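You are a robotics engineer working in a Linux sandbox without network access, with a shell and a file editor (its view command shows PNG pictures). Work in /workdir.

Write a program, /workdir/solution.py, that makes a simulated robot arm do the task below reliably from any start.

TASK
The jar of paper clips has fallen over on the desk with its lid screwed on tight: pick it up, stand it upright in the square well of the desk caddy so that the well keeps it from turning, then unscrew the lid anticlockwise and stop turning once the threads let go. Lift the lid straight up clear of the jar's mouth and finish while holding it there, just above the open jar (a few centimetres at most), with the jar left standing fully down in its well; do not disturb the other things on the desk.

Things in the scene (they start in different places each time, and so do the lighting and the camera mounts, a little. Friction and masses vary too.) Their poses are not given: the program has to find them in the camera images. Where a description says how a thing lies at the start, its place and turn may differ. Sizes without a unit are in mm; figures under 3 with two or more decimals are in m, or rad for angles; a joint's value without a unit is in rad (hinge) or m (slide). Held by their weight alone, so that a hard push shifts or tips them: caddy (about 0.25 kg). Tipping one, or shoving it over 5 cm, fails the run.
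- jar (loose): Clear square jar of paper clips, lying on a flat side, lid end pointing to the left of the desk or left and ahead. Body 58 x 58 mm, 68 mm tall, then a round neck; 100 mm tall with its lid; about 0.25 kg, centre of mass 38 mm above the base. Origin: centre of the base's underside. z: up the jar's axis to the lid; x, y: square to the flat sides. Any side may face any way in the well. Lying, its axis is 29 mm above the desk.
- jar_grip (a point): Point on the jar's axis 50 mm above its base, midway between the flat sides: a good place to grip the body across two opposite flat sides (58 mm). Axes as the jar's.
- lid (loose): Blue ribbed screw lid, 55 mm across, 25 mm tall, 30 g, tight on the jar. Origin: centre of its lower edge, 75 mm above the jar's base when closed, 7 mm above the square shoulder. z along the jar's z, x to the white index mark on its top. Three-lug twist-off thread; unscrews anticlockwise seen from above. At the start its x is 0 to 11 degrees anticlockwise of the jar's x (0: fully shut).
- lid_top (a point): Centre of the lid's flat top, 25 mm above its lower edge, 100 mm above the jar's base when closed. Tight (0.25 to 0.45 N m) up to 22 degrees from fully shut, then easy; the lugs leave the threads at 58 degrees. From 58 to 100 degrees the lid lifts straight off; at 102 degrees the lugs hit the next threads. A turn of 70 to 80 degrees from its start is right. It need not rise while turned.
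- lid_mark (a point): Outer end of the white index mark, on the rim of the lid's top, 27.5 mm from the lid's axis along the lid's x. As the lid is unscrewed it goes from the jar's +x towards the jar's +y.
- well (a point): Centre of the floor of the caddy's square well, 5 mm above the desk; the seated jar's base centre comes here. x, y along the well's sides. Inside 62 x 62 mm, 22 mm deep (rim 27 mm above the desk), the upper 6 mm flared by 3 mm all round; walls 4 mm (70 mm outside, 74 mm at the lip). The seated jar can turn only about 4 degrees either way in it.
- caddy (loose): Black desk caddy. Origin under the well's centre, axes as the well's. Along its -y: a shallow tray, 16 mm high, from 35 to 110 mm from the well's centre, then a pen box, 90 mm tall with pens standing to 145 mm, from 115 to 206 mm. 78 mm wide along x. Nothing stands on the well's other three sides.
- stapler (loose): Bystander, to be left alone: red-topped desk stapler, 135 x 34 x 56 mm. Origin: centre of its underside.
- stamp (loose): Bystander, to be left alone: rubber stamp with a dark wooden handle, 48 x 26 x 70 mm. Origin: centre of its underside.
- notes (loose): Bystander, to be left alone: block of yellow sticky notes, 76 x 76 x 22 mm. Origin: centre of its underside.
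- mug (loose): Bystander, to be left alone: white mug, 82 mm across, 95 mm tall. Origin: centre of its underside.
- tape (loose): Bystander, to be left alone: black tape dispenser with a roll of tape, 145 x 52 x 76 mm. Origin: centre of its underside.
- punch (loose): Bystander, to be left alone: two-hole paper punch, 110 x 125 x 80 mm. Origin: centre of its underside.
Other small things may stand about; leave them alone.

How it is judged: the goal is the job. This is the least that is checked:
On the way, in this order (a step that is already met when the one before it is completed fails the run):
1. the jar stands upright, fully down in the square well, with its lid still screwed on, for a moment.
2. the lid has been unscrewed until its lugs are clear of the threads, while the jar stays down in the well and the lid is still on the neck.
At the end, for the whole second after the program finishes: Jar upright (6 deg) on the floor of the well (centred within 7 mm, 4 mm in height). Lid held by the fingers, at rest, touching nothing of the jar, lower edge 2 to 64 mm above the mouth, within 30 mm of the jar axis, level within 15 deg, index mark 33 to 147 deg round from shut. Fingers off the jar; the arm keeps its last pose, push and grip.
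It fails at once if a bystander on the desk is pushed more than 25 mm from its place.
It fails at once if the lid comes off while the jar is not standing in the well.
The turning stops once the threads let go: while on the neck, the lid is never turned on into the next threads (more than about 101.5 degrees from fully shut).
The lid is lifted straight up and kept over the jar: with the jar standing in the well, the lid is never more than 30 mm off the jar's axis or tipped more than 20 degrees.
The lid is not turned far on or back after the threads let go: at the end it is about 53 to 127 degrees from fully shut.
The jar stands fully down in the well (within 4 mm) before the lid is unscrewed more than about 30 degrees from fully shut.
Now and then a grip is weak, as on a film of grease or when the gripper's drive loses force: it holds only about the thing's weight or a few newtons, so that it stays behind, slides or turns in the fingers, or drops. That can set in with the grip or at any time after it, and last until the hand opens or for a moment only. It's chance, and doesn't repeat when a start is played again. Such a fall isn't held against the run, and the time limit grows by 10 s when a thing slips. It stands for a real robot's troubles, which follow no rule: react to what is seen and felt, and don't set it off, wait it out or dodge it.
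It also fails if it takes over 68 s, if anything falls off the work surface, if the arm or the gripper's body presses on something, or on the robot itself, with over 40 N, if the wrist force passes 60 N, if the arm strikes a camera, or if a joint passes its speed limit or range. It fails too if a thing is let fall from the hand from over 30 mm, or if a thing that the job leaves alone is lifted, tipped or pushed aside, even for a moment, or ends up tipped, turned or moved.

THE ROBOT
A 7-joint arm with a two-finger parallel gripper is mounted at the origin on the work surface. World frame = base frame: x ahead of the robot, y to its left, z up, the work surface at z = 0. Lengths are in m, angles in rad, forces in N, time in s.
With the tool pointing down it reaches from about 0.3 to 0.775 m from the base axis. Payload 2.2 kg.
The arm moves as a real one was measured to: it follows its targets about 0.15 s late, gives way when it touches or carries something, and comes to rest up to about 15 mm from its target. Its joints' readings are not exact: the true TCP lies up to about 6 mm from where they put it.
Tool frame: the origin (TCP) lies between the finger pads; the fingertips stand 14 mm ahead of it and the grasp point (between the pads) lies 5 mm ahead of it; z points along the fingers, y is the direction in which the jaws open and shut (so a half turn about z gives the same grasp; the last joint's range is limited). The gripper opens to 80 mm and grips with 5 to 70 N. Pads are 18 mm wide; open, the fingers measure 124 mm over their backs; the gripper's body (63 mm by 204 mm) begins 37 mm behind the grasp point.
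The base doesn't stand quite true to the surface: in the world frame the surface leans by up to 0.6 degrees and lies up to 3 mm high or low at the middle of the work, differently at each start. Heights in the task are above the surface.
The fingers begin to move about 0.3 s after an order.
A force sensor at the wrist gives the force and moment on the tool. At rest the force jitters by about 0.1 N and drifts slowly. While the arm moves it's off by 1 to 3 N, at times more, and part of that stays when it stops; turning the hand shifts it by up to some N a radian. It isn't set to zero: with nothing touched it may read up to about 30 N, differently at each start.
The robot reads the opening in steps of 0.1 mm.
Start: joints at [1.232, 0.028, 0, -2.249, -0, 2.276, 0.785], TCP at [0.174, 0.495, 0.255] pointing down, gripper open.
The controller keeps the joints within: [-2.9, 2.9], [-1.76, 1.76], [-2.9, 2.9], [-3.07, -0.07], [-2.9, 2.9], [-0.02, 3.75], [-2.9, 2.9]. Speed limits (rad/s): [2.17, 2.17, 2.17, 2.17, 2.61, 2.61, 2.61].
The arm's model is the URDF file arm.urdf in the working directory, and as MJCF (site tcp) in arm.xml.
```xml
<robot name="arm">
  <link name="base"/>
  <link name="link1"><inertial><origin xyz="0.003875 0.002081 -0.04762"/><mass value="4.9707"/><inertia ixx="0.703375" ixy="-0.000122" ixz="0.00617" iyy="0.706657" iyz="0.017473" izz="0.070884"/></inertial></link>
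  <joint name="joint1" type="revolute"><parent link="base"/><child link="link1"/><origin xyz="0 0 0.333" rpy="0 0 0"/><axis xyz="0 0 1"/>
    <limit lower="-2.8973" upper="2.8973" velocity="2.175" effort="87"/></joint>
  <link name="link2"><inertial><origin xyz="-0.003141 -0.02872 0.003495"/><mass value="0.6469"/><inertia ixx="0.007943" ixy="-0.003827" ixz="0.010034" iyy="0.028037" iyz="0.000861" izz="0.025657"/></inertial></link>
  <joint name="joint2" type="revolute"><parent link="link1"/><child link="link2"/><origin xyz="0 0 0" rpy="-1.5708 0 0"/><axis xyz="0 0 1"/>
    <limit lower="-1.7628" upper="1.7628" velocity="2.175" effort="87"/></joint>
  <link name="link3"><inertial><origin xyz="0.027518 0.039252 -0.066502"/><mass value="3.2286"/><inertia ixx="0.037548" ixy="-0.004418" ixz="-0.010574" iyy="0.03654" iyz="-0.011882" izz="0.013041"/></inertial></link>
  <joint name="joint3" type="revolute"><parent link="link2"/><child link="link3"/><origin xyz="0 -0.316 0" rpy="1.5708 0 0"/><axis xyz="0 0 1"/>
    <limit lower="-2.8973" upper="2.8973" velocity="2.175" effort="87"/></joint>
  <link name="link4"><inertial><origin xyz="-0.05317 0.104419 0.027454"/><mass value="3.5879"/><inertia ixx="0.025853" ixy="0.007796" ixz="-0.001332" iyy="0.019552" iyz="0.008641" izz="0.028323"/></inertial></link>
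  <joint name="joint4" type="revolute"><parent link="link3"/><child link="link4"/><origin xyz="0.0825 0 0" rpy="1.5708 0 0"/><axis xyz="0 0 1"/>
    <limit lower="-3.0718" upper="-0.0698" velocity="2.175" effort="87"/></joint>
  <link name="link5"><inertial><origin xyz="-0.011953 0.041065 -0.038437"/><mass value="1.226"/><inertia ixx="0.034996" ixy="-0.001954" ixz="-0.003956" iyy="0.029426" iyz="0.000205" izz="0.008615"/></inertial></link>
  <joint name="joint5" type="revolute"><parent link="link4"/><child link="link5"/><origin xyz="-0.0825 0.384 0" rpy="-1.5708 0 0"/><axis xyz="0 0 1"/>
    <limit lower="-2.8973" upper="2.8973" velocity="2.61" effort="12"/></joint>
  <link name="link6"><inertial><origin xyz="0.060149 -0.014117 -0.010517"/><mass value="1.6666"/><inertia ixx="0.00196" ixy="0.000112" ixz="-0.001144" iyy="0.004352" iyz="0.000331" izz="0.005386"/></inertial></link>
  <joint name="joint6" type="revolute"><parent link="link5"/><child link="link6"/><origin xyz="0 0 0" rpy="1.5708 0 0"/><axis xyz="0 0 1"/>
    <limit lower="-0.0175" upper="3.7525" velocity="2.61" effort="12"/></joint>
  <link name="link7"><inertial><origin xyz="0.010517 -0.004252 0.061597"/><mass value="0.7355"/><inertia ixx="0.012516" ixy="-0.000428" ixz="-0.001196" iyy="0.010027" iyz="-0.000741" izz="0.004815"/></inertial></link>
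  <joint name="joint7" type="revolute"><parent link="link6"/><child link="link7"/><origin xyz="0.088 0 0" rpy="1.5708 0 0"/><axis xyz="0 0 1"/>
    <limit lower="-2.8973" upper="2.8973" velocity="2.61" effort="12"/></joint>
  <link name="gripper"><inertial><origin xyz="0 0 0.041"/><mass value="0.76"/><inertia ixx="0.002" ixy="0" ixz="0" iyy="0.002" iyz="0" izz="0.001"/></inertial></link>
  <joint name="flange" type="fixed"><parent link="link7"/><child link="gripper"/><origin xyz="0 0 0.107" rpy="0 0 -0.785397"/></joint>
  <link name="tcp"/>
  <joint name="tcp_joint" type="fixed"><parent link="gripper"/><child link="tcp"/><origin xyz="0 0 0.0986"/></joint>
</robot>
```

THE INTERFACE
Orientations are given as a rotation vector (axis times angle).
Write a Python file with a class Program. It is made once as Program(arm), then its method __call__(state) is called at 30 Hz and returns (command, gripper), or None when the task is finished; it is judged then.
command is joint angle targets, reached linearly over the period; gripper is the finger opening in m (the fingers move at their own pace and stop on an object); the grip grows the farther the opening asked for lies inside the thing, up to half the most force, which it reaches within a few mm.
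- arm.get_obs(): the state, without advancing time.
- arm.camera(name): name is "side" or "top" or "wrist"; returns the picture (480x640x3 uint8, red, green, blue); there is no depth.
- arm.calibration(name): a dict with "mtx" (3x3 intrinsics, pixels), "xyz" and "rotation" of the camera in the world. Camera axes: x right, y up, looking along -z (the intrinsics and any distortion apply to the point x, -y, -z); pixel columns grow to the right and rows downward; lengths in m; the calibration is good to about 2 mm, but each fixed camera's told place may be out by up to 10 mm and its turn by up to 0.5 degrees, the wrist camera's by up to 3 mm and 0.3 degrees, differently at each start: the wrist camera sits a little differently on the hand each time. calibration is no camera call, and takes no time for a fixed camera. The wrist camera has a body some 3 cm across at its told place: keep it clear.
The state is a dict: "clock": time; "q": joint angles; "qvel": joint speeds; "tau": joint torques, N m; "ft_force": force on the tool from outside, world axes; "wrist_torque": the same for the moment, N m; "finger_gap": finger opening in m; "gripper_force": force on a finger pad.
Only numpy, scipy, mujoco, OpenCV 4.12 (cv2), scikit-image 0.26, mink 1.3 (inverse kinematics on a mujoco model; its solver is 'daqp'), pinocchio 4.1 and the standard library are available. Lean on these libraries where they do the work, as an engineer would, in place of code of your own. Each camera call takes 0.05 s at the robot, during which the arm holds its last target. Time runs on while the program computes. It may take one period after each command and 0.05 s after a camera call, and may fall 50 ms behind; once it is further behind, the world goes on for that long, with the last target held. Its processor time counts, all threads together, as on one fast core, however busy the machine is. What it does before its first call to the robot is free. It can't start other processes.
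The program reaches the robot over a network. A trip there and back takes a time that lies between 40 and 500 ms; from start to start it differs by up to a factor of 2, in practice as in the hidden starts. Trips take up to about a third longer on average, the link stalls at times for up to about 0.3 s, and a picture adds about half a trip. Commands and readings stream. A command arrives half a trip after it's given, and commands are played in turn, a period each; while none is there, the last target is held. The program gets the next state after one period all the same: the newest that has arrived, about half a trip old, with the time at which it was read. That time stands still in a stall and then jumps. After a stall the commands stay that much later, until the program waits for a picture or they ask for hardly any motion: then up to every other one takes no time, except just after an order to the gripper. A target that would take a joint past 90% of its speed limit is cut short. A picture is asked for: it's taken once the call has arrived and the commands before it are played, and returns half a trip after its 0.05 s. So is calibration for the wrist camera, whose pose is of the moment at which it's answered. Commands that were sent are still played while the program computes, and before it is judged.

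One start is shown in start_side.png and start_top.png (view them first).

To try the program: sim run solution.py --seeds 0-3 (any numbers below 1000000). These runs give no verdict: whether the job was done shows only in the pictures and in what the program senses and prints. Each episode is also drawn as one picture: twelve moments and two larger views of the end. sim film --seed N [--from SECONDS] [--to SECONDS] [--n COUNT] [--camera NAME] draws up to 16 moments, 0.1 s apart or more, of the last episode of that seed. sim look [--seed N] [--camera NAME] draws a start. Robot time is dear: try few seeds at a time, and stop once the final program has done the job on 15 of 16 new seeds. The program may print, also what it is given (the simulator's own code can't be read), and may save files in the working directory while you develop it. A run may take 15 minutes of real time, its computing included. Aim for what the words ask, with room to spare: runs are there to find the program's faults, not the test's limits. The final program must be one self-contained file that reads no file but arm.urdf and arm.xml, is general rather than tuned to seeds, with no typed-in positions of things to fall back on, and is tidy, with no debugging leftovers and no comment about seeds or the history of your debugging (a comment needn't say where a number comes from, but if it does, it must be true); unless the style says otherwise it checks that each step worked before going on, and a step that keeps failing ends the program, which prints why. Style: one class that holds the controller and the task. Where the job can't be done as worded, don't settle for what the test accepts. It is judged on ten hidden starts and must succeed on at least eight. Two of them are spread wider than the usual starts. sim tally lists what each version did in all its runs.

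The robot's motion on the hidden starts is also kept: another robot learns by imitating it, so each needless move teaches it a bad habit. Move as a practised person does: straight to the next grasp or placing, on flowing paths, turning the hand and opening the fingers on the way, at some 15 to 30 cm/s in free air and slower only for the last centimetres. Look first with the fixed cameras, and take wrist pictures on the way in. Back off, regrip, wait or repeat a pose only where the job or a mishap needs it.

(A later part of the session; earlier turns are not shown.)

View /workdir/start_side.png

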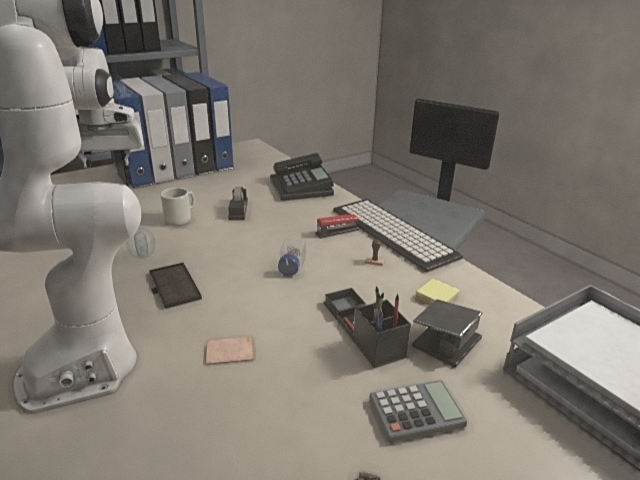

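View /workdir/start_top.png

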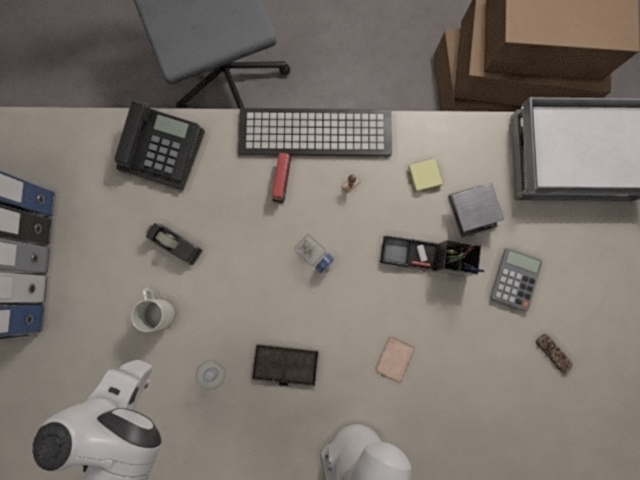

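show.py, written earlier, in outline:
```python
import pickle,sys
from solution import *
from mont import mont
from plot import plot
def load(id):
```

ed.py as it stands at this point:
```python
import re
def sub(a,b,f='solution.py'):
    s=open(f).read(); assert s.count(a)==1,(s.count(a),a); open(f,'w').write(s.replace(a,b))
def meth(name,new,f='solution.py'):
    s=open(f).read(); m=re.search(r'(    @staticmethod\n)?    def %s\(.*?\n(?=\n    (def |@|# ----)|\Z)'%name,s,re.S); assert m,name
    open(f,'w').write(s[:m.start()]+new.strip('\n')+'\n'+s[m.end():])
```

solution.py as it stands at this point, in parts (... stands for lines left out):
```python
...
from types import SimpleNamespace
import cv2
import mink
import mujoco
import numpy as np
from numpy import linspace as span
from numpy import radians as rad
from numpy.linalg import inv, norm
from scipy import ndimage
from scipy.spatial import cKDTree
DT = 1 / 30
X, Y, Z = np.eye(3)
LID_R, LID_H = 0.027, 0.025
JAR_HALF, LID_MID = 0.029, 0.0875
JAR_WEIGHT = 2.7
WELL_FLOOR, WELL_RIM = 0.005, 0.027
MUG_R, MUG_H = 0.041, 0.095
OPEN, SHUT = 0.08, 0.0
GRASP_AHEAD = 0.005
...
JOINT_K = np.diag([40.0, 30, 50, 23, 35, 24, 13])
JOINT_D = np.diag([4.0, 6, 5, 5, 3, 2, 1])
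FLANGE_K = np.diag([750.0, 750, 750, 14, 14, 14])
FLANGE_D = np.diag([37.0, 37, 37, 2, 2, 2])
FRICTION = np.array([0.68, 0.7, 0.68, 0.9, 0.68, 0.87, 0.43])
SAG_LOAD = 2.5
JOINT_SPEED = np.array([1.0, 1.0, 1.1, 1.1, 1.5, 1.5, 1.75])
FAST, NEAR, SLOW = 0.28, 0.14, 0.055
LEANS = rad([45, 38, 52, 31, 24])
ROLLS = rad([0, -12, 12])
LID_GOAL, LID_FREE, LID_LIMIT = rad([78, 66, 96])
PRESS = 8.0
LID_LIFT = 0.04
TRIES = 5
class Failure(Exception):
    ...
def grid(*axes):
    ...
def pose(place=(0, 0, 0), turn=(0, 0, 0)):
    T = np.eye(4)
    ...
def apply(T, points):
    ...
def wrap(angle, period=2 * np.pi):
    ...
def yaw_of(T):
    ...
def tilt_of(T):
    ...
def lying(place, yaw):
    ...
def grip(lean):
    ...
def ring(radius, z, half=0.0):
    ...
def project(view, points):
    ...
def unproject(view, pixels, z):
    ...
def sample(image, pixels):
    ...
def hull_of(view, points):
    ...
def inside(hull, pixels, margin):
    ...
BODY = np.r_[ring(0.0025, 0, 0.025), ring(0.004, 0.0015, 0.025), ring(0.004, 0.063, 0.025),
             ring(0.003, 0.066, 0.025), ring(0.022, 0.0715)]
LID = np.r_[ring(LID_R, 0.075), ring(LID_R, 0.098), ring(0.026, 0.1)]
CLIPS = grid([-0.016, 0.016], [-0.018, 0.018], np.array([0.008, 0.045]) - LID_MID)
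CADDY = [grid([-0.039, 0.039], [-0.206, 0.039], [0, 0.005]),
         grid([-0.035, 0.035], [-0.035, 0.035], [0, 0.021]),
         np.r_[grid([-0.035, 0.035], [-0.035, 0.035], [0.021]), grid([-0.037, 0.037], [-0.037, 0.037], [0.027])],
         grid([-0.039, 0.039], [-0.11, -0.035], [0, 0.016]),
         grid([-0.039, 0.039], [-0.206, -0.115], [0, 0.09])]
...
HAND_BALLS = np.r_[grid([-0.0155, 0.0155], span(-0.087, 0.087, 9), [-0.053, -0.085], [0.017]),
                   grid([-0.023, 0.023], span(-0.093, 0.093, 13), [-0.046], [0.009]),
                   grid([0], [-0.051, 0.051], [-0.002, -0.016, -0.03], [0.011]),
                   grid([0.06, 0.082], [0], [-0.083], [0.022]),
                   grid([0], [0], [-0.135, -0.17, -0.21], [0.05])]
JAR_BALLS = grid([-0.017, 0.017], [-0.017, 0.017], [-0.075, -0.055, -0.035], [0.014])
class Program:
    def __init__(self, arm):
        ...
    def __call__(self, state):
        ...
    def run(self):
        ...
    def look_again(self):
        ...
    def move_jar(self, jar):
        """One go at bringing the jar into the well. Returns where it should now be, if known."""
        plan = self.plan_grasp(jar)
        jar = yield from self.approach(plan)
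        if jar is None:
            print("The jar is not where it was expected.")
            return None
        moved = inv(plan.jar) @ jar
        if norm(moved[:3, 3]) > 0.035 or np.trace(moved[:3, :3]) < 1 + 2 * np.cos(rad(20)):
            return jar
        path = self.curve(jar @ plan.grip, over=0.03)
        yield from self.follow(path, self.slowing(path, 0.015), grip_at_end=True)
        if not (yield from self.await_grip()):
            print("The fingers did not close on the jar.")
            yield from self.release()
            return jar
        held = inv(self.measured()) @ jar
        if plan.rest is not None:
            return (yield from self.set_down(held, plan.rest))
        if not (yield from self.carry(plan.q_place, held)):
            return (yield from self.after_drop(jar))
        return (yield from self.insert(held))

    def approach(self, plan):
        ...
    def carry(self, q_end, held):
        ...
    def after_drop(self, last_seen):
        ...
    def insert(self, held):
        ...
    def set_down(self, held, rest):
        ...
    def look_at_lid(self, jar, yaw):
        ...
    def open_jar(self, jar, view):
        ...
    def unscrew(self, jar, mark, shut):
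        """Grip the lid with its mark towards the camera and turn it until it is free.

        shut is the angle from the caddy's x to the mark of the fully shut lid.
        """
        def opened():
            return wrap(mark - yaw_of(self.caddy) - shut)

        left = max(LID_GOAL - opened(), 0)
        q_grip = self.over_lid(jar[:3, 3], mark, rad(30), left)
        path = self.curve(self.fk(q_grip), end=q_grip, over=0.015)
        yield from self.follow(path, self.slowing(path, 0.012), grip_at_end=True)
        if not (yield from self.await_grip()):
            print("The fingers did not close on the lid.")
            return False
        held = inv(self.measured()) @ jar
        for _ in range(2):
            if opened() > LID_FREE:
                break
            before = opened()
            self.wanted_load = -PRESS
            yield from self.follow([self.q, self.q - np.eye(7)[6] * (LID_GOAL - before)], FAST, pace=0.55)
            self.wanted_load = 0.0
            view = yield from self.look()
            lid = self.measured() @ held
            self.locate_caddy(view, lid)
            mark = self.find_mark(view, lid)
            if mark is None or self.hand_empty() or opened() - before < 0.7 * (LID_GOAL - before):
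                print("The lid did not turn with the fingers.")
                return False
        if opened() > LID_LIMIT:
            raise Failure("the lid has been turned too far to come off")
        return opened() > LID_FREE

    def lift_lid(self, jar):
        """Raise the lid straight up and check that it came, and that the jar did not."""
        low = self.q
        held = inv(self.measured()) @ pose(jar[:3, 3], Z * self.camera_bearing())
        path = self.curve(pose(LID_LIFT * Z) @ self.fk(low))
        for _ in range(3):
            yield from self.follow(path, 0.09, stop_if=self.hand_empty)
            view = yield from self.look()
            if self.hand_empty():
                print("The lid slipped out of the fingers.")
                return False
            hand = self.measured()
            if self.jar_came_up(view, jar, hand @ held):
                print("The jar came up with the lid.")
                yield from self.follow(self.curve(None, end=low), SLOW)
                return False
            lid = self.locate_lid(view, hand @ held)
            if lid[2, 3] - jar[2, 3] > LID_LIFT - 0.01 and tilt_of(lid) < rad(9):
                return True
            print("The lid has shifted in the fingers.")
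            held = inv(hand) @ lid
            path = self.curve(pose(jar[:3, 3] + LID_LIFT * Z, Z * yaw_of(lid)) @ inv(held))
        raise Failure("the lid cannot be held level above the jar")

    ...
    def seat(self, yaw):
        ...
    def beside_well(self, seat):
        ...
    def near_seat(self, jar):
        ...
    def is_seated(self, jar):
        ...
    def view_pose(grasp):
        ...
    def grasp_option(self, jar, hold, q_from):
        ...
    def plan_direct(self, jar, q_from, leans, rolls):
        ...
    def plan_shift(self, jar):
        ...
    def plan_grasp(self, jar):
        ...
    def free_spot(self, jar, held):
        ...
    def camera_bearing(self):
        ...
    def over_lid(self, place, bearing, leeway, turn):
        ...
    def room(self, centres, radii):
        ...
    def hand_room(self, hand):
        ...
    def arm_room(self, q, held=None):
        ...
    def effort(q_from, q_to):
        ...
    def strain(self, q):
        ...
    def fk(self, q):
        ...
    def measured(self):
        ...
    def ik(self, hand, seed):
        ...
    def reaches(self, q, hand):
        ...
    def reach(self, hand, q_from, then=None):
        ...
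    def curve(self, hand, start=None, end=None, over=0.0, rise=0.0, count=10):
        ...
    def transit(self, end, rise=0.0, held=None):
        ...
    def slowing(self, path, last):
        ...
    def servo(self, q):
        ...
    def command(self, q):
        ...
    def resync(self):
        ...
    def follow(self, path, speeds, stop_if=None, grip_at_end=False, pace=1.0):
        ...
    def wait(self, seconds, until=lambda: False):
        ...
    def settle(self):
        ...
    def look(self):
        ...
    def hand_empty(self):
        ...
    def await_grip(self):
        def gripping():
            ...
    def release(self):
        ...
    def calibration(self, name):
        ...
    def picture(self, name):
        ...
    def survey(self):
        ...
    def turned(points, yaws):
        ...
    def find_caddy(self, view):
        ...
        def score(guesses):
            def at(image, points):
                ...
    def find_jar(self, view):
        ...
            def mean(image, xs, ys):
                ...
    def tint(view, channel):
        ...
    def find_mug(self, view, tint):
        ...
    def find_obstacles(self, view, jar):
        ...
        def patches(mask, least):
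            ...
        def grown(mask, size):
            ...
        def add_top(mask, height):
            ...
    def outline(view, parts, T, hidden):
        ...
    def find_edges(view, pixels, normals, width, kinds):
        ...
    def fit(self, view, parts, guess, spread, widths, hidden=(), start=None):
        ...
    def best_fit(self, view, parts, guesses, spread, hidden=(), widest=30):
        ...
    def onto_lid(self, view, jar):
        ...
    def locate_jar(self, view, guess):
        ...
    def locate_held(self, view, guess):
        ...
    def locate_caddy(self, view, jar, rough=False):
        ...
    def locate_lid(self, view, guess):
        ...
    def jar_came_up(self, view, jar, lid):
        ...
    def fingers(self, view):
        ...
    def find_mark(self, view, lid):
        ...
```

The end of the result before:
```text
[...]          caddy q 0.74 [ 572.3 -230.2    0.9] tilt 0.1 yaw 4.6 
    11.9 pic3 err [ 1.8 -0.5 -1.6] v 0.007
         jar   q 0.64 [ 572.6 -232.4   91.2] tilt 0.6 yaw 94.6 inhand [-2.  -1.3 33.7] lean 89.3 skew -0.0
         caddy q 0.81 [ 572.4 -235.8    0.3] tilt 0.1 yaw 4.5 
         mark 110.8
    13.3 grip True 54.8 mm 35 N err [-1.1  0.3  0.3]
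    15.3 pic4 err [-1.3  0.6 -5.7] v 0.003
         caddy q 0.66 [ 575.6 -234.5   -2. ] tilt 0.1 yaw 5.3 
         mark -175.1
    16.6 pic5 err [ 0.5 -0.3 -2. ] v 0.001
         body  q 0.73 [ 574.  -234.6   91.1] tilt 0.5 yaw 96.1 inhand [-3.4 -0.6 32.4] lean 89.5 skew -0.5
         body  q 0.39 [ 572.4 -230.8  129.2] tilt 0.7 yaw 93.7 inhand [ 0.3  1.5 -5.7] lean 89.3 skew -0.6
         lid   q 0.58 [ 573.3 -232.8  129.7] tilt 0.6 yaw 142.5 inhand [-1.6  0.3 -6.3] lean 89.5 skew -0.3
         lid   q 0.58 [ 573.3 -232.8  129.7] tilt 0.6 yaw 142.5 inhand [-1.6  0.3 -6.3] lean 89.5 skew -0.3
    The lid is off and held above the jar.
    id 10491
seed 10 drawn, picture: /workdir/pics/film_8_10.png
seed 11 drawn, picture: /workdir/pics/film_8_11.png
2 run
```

```bash
cd /workdir; python show.py 4485 10491; python - <<'E'
from show import *
L,V,F=load(10491); a=V[1].image[300:480,200:440,::-1]
mont([a],1,'m3.png',4)
for id in (6333,4485,10491):
    L,V,F=load(id); u=[l for l in L if l['tag']=='unscrew.follow']
    print(id,[(round(np.degrees(u[0]['q'][6]-l['q'][6])),round(float(l['tau'][6]),2),round(float(l['wrist_torque'][2]-u[0]['wrist_torque'][2]),2)) for l in u[-60::3]])
E
```

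View /workdir/m.png

View /workdir/m2.png

View /workdir/m3.png

```text
6333 [(1, -0.49, -0.01), (1, -0.48, -0.02), (2, -0.5, -0.02), (2, -0.5, -0.01), (2, -0.49, -0.01), (2, -0.51, -0.03), (2, -0.63, -0.06), (5, -0.65, -0.09), (9, -0.56, -0.08), (13, -0.53, -0.07), (19, -0.52, -0.07), (25, -0.52, -0.07), (30, -0.5, -0.06), (34, -0.5, -0.07), (41, -0.49, -0.07), (47, -0.51, -0.06), (52, -0.51, -0.06), (58, -0.52, -0.05), (64, -0.53, -0.05), (68, -0.49, -0.05)]
4485 [(4, -0.51, -0.02), (5, -0.48, -0.03), (6, -0.49, -0.02), (6, -0.5, -0.03), (6, -0.48, -0.03), (6, -0.51, -0.03), (6, -0.61, -0.07), (8, -0.64, -0.06), (11, -0.59, -0.05), (18, -0.51, 0.01), (21, -0.49, 0.03), (28, -0.49, 0.06), (34, -0.49, 0.05), (39, -0.5, 0.06), (44, -0.48, 0.06), (51, -0.49, 0.05), (56, -0.51, 0.03), (59, -0.49, 0.02), (66, -0.49, -0.04), (72, -0.45, -0.06)]
10491 [(1, -0.51, -0.01), (1, -0.55, -0.01), (2, -0.51, -0.01), (3, -0.46, -0.0), (3, -0.47, -0.01), (4, -0.49, -0.01), (4, -0.51, -0.01), (4, -0.5, -0.02), (4, -0.54, -0.03), (4, -0.62, -0.04), (7, -0.6, -0.05), (11, -0.55, -0.06), (16, -0.48, -0.06), (22, -0.46, -0.07), (28, -0.46, -0.09), (33, -0.5, -0.11), (37, -0.5, -0.11), (43, -0.47, -0.12), (49, -0.48, -0.14), (54, -0.4, -0.15)]
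```

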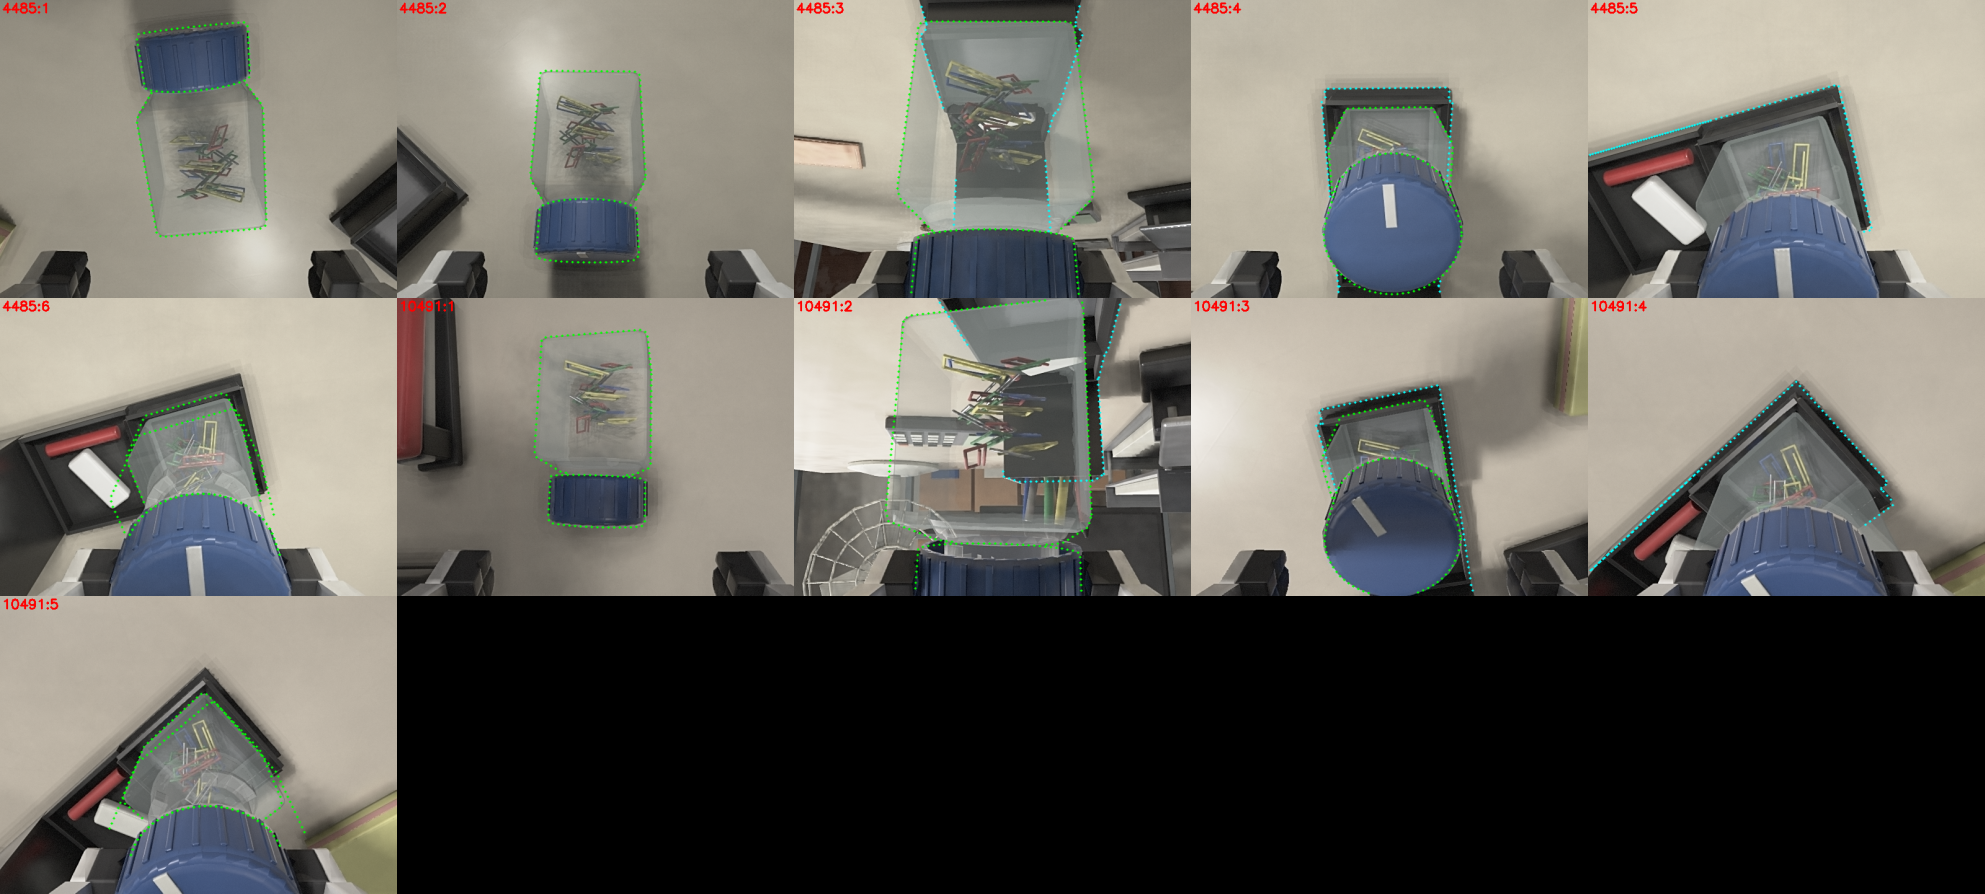

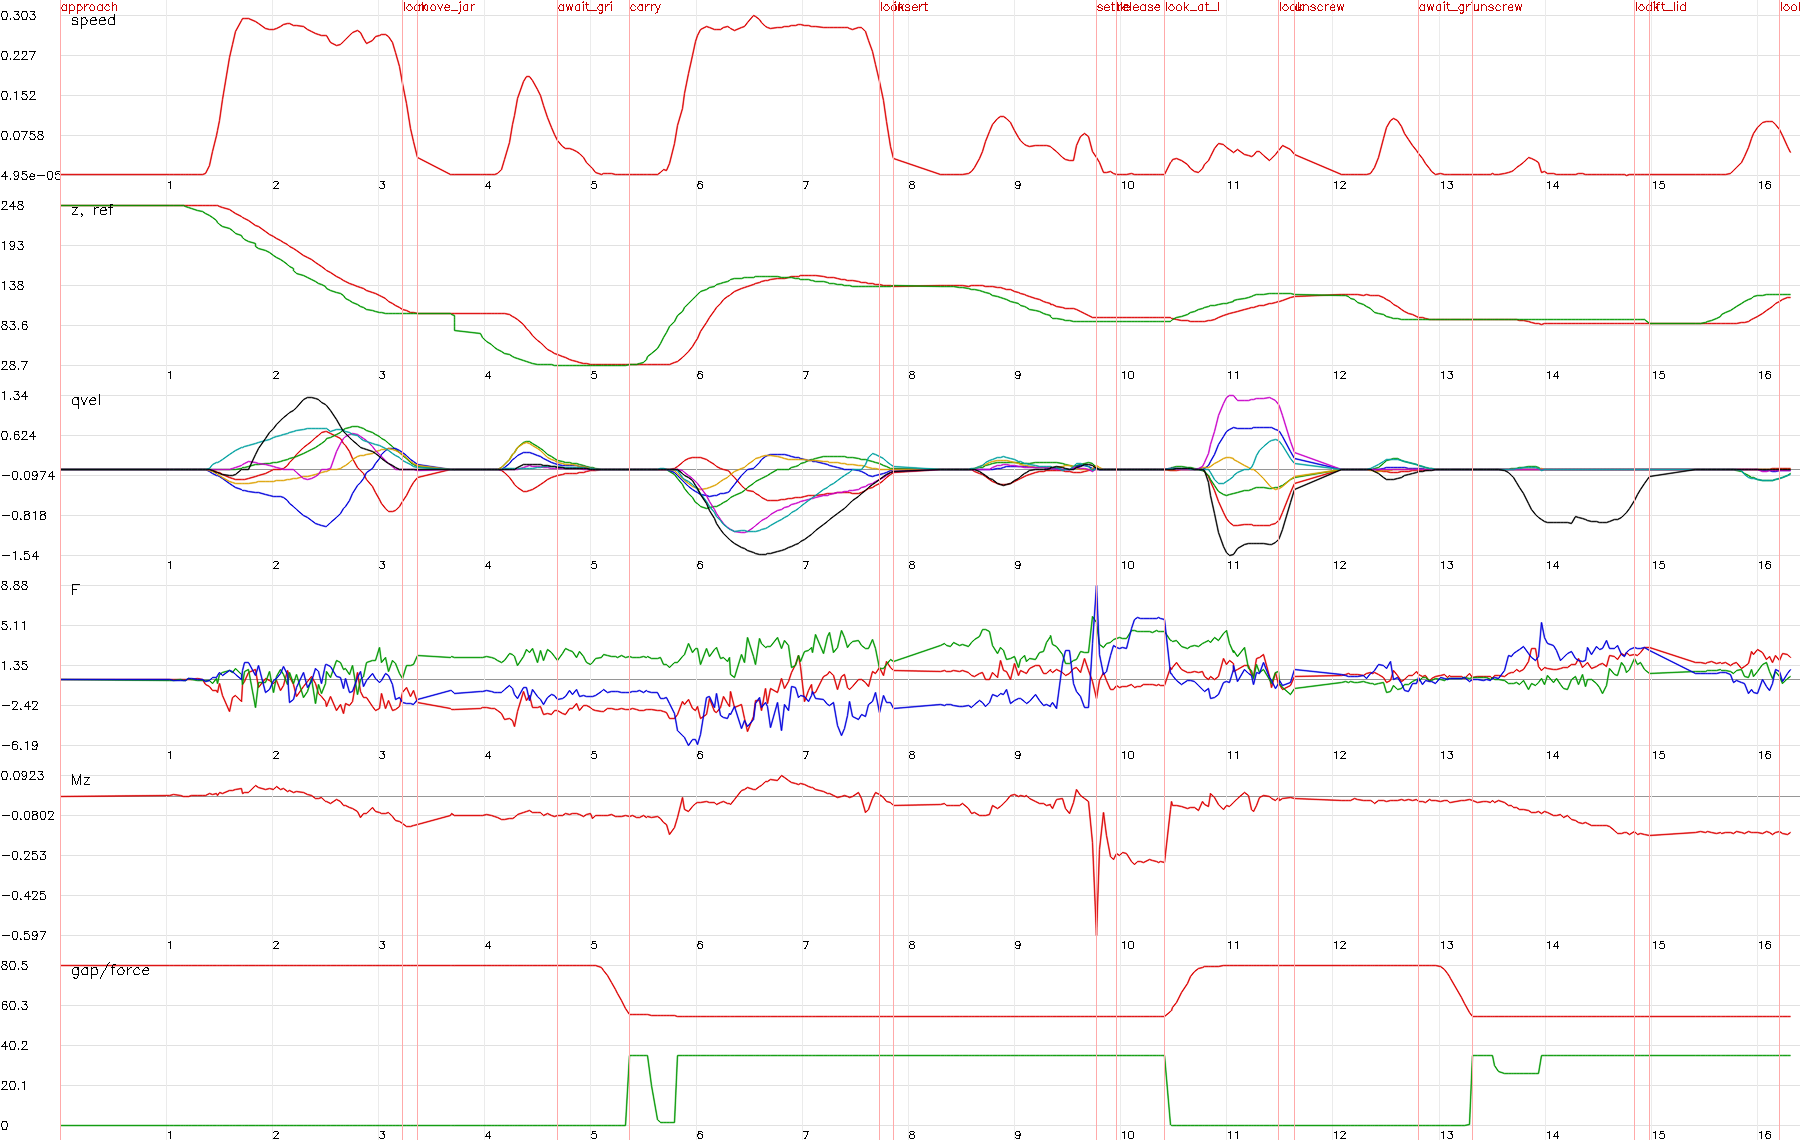

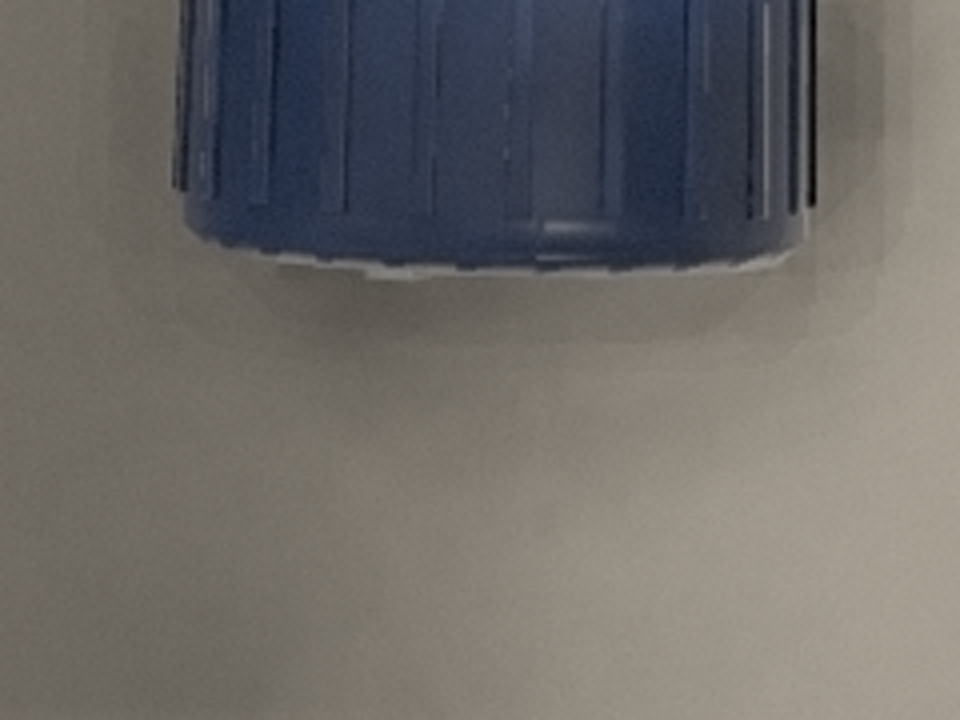

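```bash
cd /workdir; python - <<'E'
from ed import *
sub("""            lid = self.measured() @ held
            self.locate_caddy""","""            lid = self.measured() @ held
            lid = self.locate_lid(view, pose((jar - lid)[2, 3] * Z) @ lid)
            self.locate_caddy""")
sub("mark, rad(30), left","mark, rad(10), left")
sub("held = inv(self.measured()) @ jar\n        for _ in range(2)","held = inv(self.measured()) @ pose(jar[:3, 3], Z * self.camera_bearing())\n        for _ in range(2)")
E
sed 's/^PRESS = .*/PRESS = 0.0/' solution.py | cat - devtail.py > dev.py; sim run dev.py --seeds 11-11;  python - <<'E'
from show import *
for id in (10491,):
    L,V,F=load(id); u=[l for l in L if l['tag'] in('unscrew.follow','look.wait') and l['clock']>12]
    print(id,[(round(np.degrees(u[0]['q'][6]-l['q'][6])),round(float(l['tau'][6]),2),round(float(l['wrist_torque'][2]-u[0]['wrist_torque'][2]),2)) for l in u[::3]])
E
python show.py 10491
```

View /workdir/m2.png

```text
seed 11: ran (18.14 s, 0.99 s of it while the program computed)
  peaks (forces smoothed over 0.04 s; joint_speed as a share of its limit): {'wrist_N': 4.99, 'joint_speed': 0.59}
  printed:
    plan [579.2 262.6  29. ] lean 31 roll -12 room 22 
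    3.7 pic1 err [ 1.   0.7 -0.3] v 0.001
         jar   q 0.71 [589.7 268.8  26.7] tilt 90.0 yaw 69.2 inhand [-15.5  -1.2  77.7] lean 30.9 skew -1.9
    5.4 grip True 55.7 mm 35 N err [0.6 0.4 0.3]
    8.1 pic2 err [ 1.  -0.9  0.6] v 0.001
         jar   q 0.69 [ 558.1 -202.1  138. ] tilt 3.4 yaw 92.6 inhand [-4.   0.6  4.9] lean 34.4 skew -0.2
         caddy q 0.75 [ 572.3 -230.3    0.9] tilt 0.1 yaw 4.6 
    11.9 pic3 err [ 1.2 -1.  -1.5] v 0.005
         jar   q 0.66 [ 571.8 -232.9   90.7] tilt 0.2 yaw 94.4 inhand [-1.9 -1.6 34.2] lean 89.6 skew 0.0
         caddy q 0.81 [ 571.7 -236.7    0.1] tilt 0.1 yaw 4.5 
         mark 109.1
    13.3 grip True 55.6 mm 35 N err [-1.3  0.4  0.3]
    15.3 pic4 err [-0.8  0.6  0.4] v 0.001
         lid   q 0.47 [ 571.5 -232.4   91.3] tilt 0.5 yaw 162.4 inhand [-0.5  0.  -0.2] lean 89.4 skew 0.2
         lid   q 0.47 [ 571.5 -232.4   91.3] tilt 0.5 yaw 162.4 inhand [-0.5  0.  -0.2] lean 89.4 skew 0.2
         caddy q 0.58 [ 574.7 -234.2    0.4] tilt 0.1 yaw 5.6 
         mark 165.6
    16.7 pic5 err [ 0.3 -0.5 -2. ] v 0.001
         body  q 0.77 [ 571.7 -232.2   90.9] tilt 0.2 yaw 94.9 inhand [-0.4  0.7 38.1] lean 89.9 skew -0.1
         body  q 0.53 [ 572.4 -232.7  128.8] tilt 0.1 yaw 93.9 inhand [-1.1  0.4  0.3] lean 89.9 skew -0.1
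         lid   q 0.45 [ 571.8 -233.4  129. ] tilt 0.5 yaw 162.6 inhand [-0.7 -0.5  0.1] lean 89.6 skew 0.1
         lid   q 0.45 [ 571.8 -233.4  129. ] tilt 0.5 yaw 162.6 inhand [-0.7 -0.5  0.1] lean 89.6 skew 0.1
    The lid is off and held above the jar.
    id 10491
seed 11 drawn, picture: /workdir/pics/film_9_11.png
1 run
10491 [(0, -0.44, 0.0), (0, -0.45, 0.0), (0, -0.45, 0.01), (0, -0.7, -0.03), (3, -0.73, -0.05), (9, -0.43, -0.01), (15, -0.26, 0.01), (18, -0.38, -0.02), (20, -0.48, -0.04), (20, -0.5, -0.05), (20, -0.5, -0.04), (20, -0.58, -0.06), (22, -0.59, -0.06), (25, -0.43, -0.05), (29, -0.53, -0.08), (34, -0.46, -0.08), (40, -0.45, -0.09), (46, -0.4, -0.11), (51, -0.49, -0.13), (56, -0.46, -0.14), (62, -0.47, -0.16), (67, -0.46, -0.17), (72, -0.42, -0.17), (76, -0.37, -0.16), (78, -0.4, -0.18), (78, 0.49, -0.18)]
```

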